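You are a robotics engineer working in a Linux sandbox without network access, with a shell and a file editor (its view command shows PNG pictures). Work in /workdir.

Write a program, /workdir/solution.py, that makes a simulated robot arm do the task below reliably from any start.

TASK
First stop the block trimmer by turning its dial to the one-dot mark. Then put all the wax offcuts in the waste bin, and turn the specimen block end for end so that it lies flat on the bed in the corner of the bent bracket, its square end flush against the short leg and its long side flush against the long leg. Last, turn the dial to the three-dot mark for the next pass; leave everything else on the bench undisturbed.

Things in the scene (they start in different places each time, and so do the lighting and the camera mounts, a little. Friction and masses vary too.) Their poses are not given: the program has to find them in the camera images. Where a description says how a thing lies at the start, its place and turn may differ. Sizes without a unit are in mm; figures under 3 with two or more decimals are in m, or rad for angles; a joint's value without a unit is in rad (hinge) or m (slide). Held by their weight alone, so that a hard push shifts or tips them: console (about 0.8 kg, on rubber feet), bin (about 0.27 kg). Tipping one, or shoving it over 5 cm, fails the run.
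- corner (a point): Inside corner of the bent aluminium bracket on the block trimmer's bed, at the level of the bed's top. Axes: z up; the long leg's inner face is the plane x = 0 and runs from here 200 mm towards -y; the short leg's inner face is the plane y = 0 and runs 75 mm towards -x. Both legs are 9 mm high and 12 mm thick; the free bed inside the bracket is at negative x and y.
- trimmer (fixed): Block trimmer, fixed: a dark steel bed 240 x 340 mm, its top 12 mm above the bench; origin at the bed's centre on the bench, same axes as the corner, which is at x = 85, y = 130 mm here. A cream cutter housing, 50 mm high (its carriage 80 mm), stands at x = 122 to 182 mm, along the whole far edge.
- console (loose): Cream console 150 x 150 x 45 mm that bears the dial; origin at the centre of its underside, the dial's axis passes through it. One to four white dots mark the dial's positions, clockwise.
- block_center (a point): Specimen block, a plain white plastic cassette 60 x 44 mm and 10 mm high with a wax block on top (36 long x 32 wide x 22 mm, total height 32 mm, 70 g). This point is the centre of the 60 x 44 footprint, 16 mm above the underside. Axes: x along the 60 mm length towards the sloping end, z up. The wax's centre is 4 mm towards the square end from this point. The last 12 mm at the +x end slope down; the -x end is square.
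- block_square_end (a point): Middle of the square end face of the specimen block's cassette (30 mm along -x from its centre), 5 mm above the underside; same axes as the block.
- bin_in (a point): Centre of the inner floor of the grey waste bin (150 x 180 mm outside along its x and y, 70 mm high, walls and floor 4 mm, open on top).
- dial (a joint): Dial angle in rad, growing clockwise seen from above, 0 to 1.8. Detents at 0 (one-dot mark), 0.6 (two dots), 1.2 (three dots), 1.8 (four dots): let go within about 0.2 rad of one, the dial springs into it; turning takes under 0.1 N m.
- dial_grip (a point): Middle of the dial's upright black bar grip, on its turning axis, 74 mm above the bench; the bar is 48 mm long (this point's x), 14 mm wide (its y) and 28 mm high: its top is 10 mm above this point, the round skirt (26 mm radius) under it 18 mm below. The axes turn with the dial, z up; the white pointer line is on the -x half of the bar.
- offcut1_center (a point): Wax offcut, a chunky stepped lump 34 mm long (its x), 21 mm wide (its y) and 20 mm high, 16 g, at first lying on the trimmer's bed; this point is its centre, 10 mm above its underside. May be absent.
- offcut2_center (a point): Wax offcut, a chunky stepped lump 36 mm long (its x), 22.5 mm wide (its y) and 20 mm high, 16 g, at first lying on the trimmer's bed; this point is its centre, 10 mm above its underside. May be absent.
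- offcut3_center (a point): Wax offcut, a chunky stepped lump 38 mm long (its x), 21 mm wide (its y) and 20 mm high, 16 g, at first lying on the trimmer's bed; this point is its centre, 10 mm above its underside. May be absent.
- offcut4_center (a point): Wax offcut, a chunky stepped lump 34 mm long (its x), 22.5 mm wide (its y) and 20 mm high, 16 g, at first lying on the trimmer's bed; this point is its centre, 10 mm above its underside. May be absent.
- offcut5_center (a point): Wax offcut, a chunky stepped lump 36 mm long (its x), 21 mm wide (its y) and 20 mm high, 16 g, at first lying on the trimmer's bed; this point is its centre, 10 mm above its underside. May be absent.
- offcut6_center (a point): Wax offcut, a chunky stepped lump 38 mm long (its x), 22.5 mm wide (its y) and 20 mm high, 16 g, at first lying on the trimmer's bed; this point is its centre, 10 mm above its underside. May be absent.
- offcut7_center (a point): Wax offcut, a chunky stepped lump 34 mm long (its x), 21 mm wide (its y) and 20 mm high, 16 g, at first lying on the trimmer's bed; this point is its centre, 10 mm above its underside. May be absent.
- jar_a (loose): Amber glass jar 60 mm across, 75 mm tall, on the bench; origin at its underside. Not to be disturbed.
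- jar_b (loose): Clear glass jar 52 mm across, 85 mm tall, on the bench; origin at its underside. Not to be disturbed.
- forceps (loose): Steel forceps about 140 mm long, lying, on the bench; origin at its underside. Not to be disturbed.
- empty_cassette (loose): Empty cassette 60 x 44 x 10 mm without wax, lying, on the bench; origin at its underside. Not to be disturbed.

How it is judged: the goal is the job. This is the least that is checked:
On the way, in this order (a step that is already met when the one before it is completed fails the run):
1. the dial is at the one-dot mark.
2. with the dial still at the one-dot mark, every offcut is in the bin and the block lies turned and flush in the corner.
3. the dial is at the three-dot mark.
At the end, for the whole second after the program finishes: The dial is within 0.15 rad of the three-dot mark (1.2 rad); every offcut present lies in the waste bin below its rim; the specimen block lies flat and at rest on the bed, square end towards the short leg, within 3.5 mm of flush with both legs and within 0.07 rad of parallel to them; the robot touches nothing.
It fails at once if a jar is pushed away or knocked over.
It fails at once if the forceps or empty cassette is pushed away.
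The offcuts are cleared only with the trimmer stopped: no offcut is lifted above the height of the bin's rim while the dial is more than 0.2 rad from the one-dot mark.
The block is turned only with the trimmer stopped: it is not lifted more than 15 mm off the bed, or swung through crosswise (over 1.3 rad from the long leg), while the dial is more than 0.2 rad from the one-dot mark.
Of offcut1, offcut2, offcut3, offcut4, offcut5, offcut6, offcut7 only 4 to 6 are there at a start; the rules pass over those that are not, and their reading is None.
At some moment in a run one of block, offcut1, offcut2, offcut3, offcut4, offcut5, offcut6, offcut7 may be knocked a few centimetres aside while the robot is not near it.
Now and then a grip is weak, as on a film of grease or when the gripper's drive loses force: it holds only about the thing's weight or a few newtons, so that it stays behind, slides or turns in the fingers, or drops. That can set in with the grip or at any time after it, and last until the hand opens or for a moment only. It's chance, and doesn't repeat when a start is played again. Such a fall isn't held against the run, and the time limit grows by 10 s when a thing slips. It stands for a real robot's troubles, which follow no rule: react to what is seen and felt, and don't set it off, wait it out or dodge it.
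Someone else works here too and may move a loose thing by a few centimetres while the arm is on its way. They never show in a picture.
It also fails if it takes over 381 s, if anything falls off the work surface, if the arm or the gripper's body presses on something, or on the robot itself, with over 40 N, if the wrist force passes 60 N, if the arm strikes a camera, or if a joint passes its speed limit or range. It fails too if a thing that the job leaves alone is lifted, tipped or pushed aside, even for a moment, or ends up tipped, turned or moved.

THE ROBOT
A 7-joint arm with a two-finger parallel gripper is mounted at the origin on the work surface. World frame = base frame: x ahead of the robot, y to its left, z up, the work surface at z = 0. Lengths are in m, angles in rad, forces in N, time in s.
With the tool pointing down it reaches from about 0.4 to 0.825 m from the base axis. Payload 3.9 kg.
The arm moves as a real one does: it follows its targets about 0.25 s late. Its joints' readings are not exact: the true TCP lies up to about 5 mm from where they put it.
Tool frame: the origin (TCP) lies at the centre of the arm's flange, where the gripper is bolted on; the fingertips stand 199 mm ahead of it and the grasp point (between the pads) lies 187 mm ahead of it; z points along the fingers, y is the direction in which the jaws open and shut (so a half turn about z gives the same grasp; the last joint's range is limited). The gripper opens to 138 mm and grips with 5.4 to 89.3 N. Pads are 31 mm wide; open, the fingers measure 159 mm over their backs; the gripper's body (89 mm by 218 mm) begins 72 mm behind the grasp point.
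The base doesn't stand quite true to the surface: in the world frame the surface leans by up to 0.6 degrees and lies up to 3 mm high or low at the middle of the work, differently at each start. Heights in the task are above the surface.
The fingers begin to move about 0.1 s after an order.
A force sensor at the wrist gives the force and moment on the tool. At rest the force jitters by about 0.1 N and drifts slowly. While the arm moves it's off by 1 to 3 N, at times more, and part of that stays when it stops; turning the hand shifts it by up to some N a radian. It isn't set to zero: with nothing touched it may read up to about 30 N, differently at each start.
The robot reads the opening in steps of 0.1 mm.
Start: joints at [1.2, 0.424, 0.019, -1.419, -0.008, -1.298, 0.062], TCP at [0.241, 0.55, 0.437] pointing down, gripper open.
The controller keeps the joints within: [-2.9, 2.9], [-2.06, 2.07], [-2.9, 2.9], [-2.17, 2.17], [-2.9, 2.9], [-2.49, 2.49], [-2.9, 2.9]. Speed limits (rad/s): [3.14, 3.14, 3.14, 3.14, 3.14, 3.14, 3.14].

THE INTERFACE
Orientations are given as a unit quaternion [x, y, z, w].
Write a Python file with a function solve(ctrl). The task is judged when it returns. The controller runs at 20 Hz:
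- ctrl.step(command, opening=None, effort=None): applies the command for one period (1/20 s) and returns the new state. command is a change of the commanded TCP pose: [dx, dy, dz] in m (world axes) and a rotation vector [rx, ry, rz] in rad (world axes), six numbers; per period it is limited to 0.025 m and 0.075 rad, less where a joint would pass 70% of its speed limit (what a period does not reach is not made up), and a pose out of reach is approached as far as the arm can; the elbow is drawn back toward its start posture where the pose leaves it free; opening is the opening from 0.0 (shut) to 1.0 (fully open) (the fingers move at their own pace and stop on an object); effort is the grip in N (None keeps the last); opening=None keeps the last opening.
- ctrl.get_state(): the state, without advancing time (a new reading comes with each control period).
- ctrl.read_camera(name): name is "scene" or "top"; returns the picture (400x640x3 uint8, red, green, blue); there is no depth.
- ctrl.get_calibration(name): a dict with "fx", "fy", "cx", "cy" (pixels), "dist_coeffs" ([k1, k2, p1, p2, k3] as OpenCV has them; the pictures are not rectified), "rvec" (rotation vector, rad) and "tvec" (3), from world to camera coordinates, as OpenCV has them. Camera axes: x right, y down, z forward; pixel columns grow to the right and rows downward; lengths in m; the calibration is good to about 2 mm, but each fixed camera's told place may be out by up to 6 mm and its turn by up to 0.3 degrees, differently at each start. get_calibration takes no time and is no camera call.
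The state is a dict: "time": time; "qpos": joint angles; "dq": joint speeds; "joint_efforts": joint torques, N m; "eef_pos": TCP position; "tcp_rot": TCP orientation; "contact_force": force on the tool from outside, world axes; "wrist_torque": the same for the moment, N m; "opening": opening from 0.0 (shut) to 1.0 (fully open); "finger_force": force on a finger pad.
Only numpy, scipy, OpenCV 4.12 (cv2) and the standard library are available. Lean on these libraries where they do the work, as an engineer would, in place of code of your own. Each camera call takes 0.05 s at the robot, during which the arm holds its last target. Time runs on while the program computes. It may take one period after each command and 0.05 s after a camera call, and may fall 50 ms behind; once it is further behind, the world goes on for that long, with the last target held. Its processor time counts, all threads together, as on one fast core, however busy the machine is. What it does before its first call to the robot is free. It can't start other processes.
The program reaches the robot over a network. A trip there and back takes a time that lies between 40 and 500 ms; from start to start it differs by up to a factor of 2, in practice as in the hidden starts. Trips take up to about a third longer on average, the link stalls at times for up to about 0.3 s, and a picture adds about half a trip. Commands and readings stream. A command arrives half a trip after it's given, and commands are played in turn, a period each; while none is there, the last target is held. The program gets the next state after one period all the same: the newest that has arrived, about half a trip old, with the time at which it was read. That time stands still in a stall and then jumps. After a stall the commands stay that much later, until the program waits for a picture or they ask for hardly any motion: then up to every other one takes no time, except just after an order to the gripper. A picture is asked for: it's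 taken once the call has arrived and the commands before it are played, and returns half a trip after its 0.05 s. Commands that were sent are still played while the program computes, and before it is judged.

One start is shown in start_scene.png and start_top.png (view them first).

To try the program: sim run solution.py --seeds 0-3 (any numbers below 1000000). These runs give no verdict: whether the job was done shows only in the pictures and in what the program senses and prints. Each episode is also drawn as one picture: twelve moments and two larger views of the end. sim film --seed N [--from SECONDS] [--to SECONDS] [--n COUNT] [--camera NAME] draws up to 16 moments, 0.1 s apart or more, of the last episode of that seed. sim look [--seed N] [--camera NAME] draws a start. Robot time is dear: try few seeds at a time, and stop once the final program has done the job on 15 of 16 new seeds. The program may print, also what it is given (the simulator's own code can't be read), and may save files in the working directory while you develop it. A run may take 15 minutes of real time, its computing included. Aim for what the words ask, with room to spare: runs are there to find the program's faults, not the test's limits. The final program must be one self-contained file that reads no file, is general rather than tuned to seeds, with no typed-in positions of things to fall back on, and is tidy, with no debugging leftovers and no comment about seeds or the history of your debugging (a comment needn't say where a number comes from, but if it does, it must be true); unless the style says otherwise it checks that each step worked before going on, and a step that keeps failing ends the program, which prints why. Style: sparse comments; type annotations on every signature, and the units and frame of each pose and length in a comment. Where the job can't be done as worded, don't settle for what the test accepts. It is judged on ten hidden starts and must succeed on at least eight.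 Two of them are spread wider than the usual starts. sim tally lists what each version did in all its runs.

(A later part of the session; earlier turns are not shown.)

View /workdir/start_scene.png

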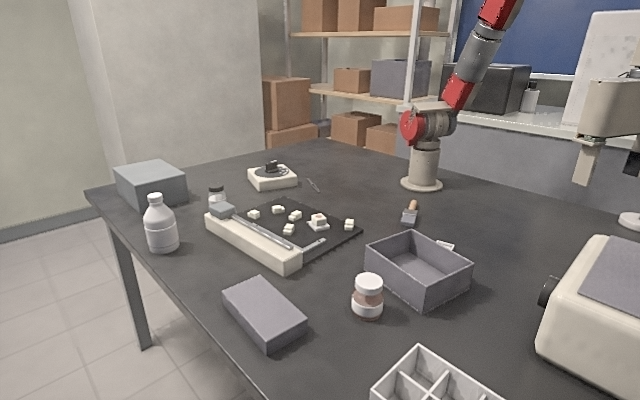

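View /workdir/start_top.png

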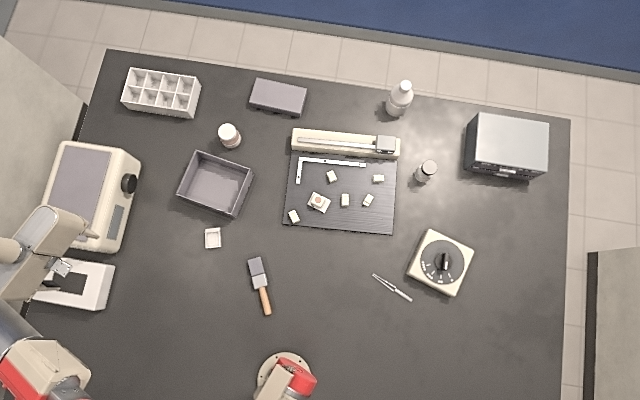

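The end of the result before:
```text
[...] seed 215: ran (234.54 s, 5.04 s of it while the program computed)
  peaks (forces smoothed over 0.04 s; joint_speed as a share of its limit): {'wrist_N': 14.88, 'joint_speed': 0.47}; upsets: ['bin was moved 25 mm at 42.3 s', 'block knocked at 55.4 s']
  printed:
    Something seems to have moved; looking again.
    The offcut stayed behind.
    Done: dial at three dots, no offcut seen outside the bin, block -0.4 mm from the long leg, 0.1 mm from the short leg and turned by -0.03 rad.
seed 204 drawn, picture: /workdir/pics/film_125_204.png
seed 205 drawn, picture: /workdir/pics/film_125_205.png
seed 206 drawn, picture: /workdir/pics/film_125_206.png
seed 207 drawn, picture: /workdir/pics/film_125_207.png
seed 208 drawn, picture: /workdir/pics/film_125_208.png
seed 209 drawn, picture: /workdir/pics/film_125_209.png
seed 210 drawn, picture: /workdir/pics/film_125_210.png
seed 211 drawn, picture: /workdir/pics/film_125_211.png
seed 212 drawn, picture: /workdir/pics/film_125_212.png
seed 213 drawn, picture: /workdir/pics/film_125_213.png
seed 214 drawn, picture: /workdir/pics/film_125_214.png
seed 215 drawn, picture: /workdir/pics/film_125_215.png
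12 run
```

```bash
cd /workdir; python3 - <<'E'
import cv2,glob,numpy as np
A=[];B=[]
for s in range(200,216):
    im=cv2.imread(glob.glob(f'pics/film_1*_{s}.png')[0])[675:,:600]
    a=cv2.resize(im[110:350,100:540],None,fx=1.1,fy=1.1,interpolation=cv2.INTER_CUBIC);cv2.putText(a,str(s),(5,20),0,.7,(0,255,255),2);A.append(a)
    f=im.astype('f4');p=np.minimum(f[...,2]-2*f[...,1]+f[...,0],f[...,2]-f[...,1]);p=cv2.GaussianBlur(p,(0,0),1.5)*(cv2.erode(f.mean(2),np.ones((9,9)))>140)
    p[:130]=0;p[300:]=0;p[:,:200]=0;p[:,380:]=0;y,x=np.unravel_index(p.argmax(),p.shape)
    b=cv2.resize(im[y-16:y+24,x-18:x+30],None,fx=9,fy=9,interpolation=cv2.INTER_CUBIC);cv2.putText(b,str(s),(5,20),0,.7,(0,255,255),2);B.append(b)
for n,L in(('a',A),('b',B)):cv2.imwrite(f'pics/{n}.png',np.vstack([np.hstack(L[r*4:r*4+4]) for r in range(4)]))
E
sim tally | tail -5
```

View /workdir/pics/a.png

View /workdir/pics/b.png

```text
version 6, dev/rec.py: 4 runs, on seeds 20-23; peak wrist force 20 N, highest fall 58 mm, largest shift of a thing to be left alone 0 mm
version 7, dev/rec.py: 4 runs, on seeds 100-103; peak wrist force 20 N, highest fall 60 mm, largest shift of a thing to be left alone 0 mm
version 8, dev/drop.py: 4 runs, on seeds 9,13,16,28; peak wrist force 44 N, highest fall 105 mm, largest shift of a thing to be left alone 0 mm
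version 9, dev/rec.py: 4 runs, on seeds 100,102,104-105; peak wrist force 24 N, highest fall 60 mm, largest shift of a thing to be left alone 0 mm
version 10, solution.py as it stands: 16 runs, on seeds 200-215; peak wrist force 20 N, highest fall 63 mm, largest shift of a thing to be left alone 0 mm
```

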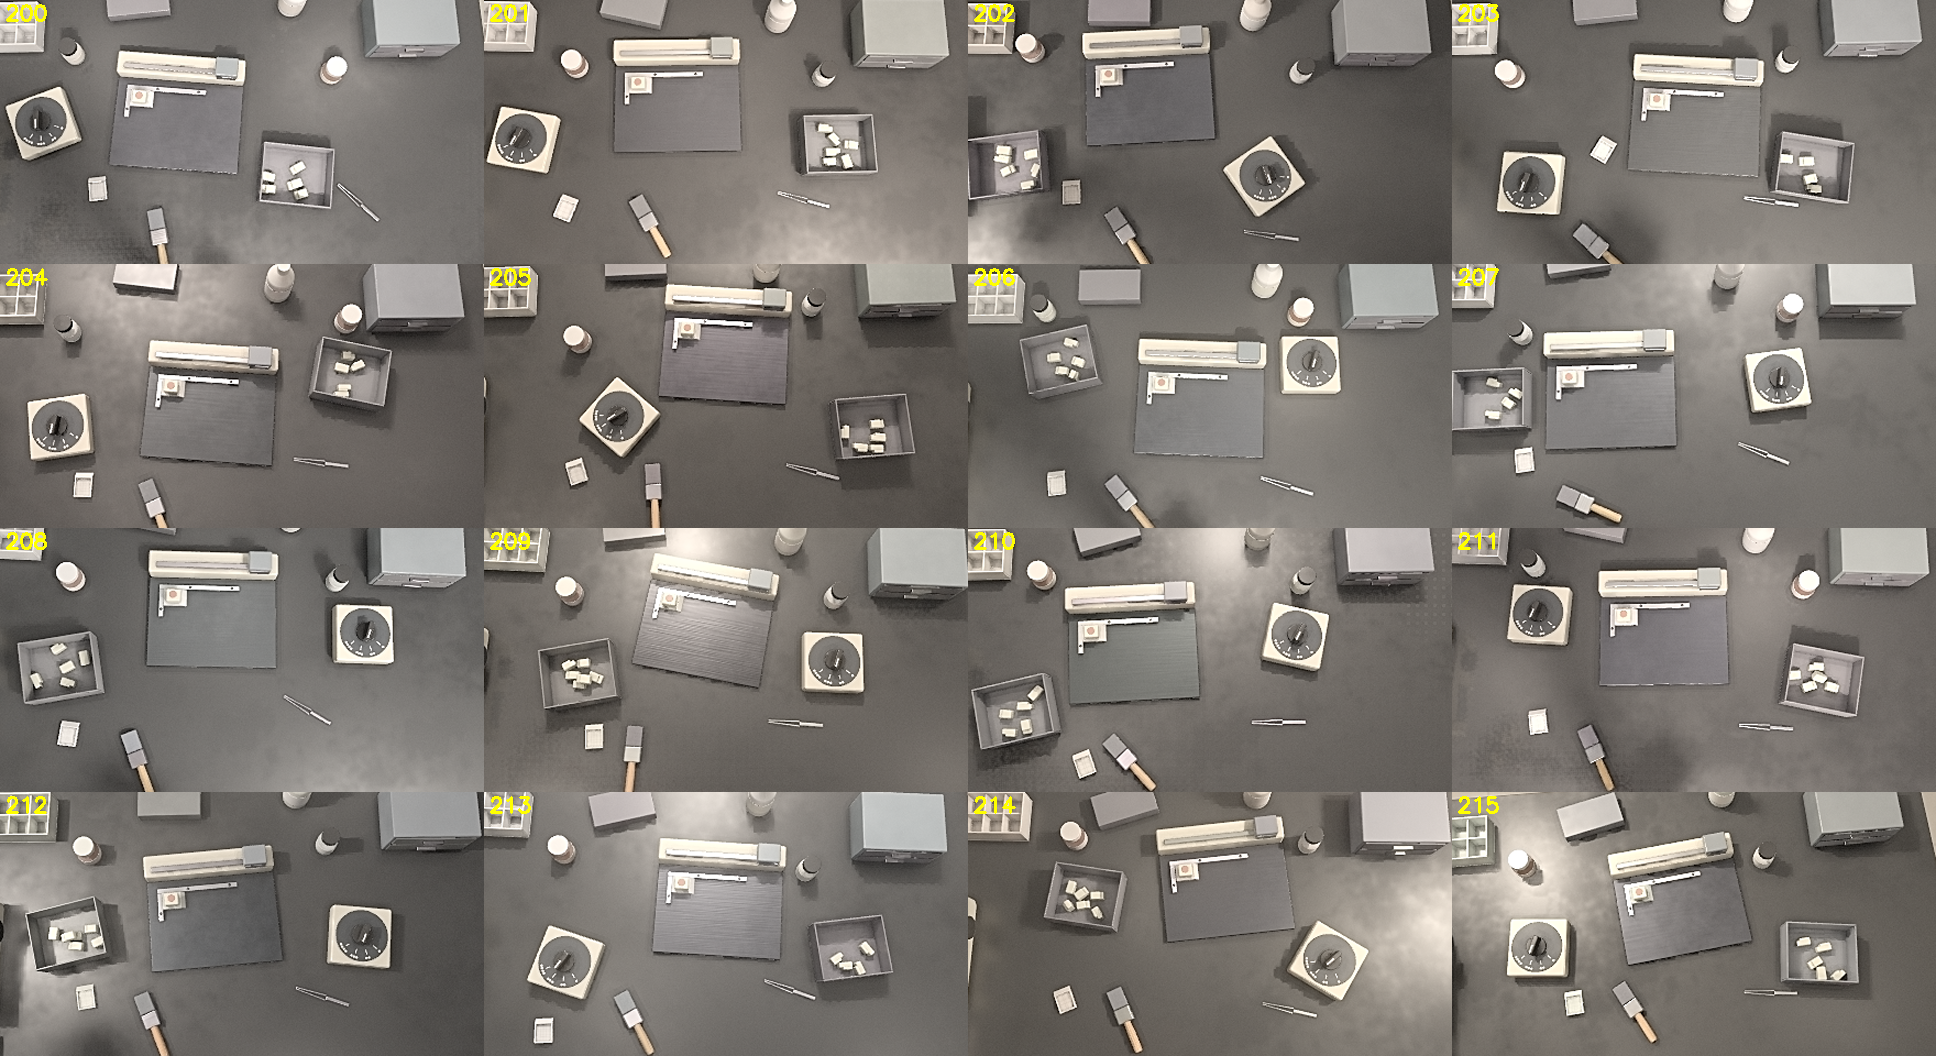

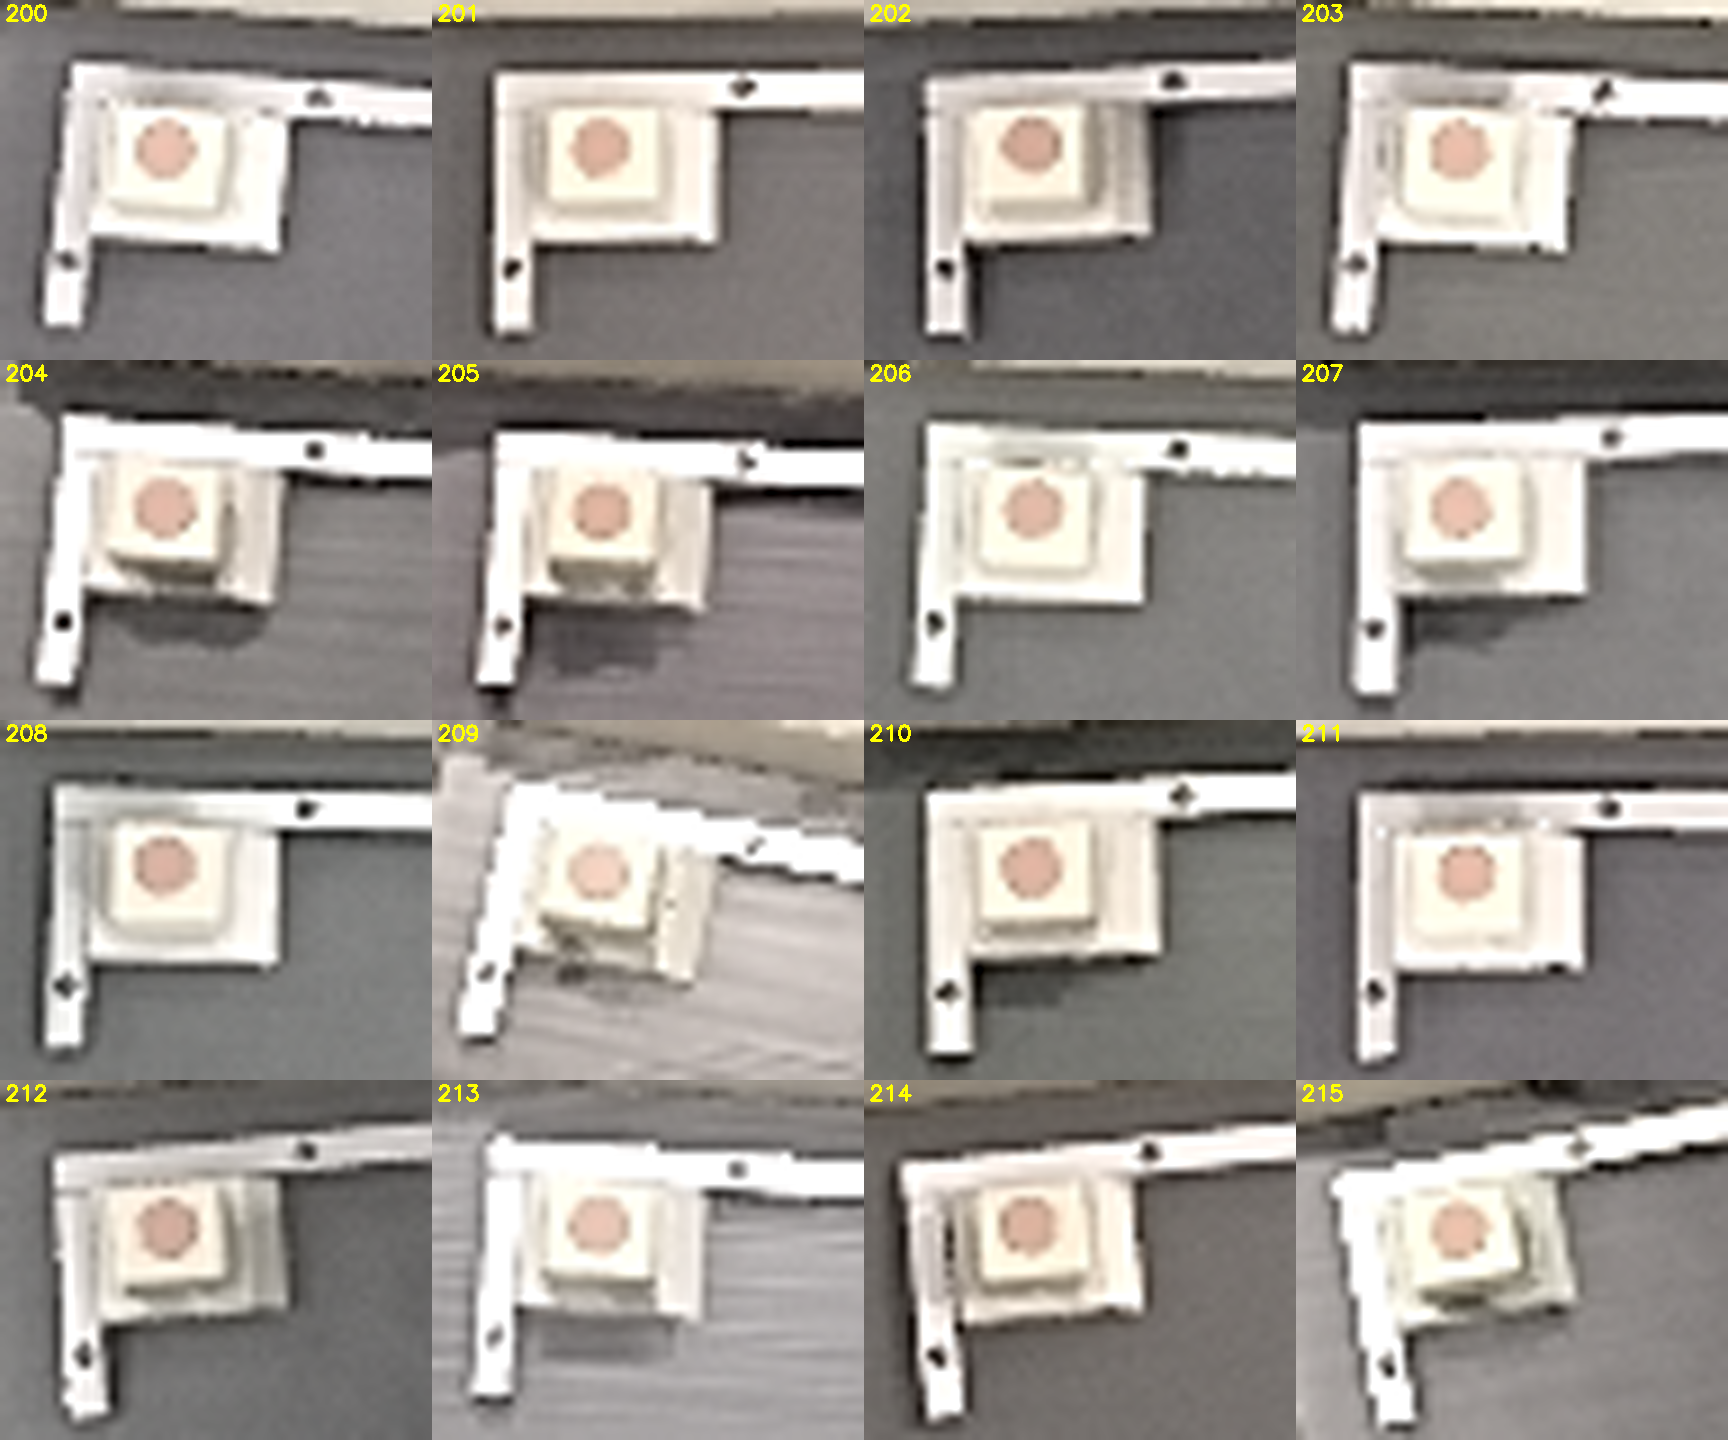

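```bash
cd /workdir; python3 - <<'E'
import cv2,glob,numpy as np
C=[(42,122),(38,140),(297,175),(79,183),(59,162),(135,153),(342,100),(326,116),(363,106),(349,135),(328,109),(88,86),(360,145),(83,170),(360,168),(86,156)]
B=[]
for s,(x,y) in zip(range(200,216),C):
    im=cv2.imread(glob.glob(f'pics/film_1*_{s}.png')[0])[675:,:600];x=int(x/1.1+100);y=int(y/1.1+110)
    b=cv2.resize(im[y-30:y+30,x-30:x+30],None,fx=6,fy=6,interpolation=cv2.INTER_CUBIC);cv2.putText(b,str(s),(5,20),0,.7,(0,0,255),2);B.append(b)
cv2.imwrite('pics/a.png',np.vstack([np.hstack(B[r*4:r*4+4]) for r in range(4)]))
E
grep -n -i -E "seed|DBG|open\(.*'|pickle" solution.py; wc -l solution.py
```

View /workdir/pics/a.png

```text
1090 solution.py
```

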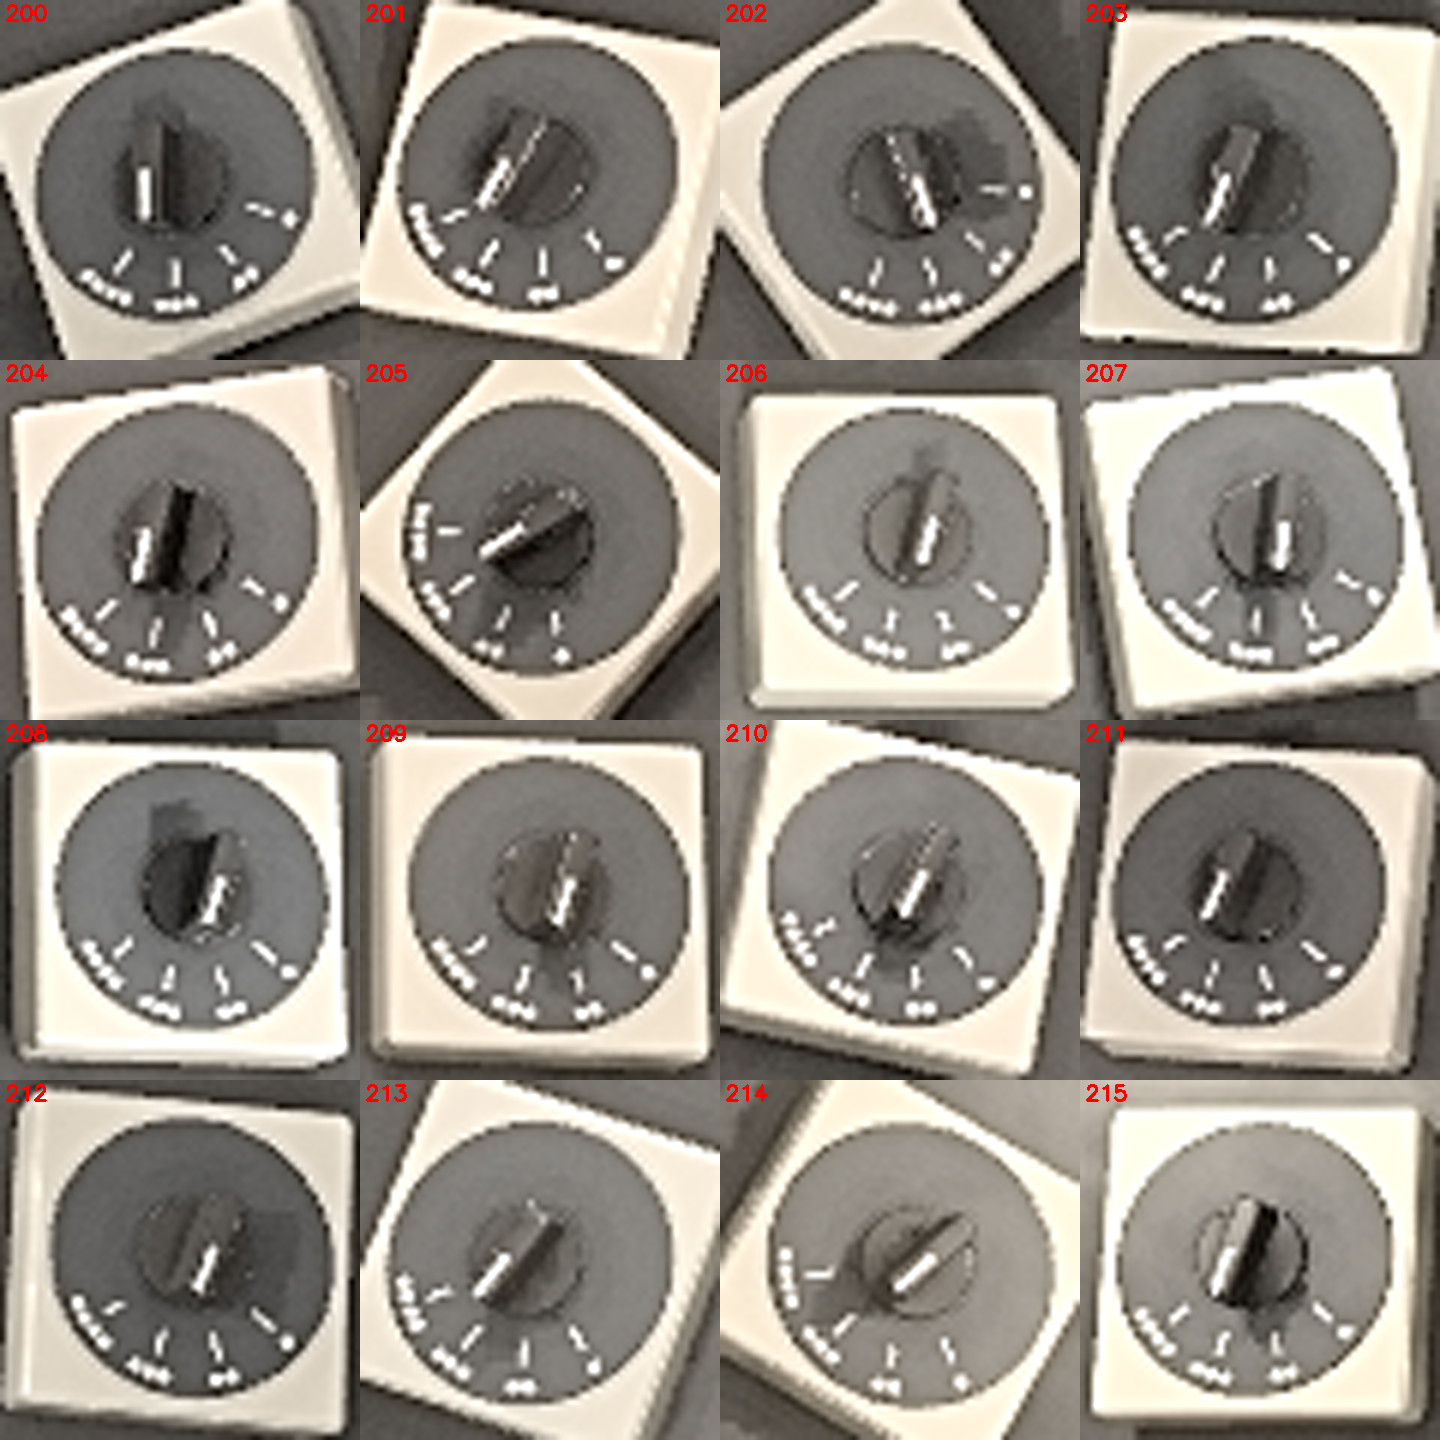

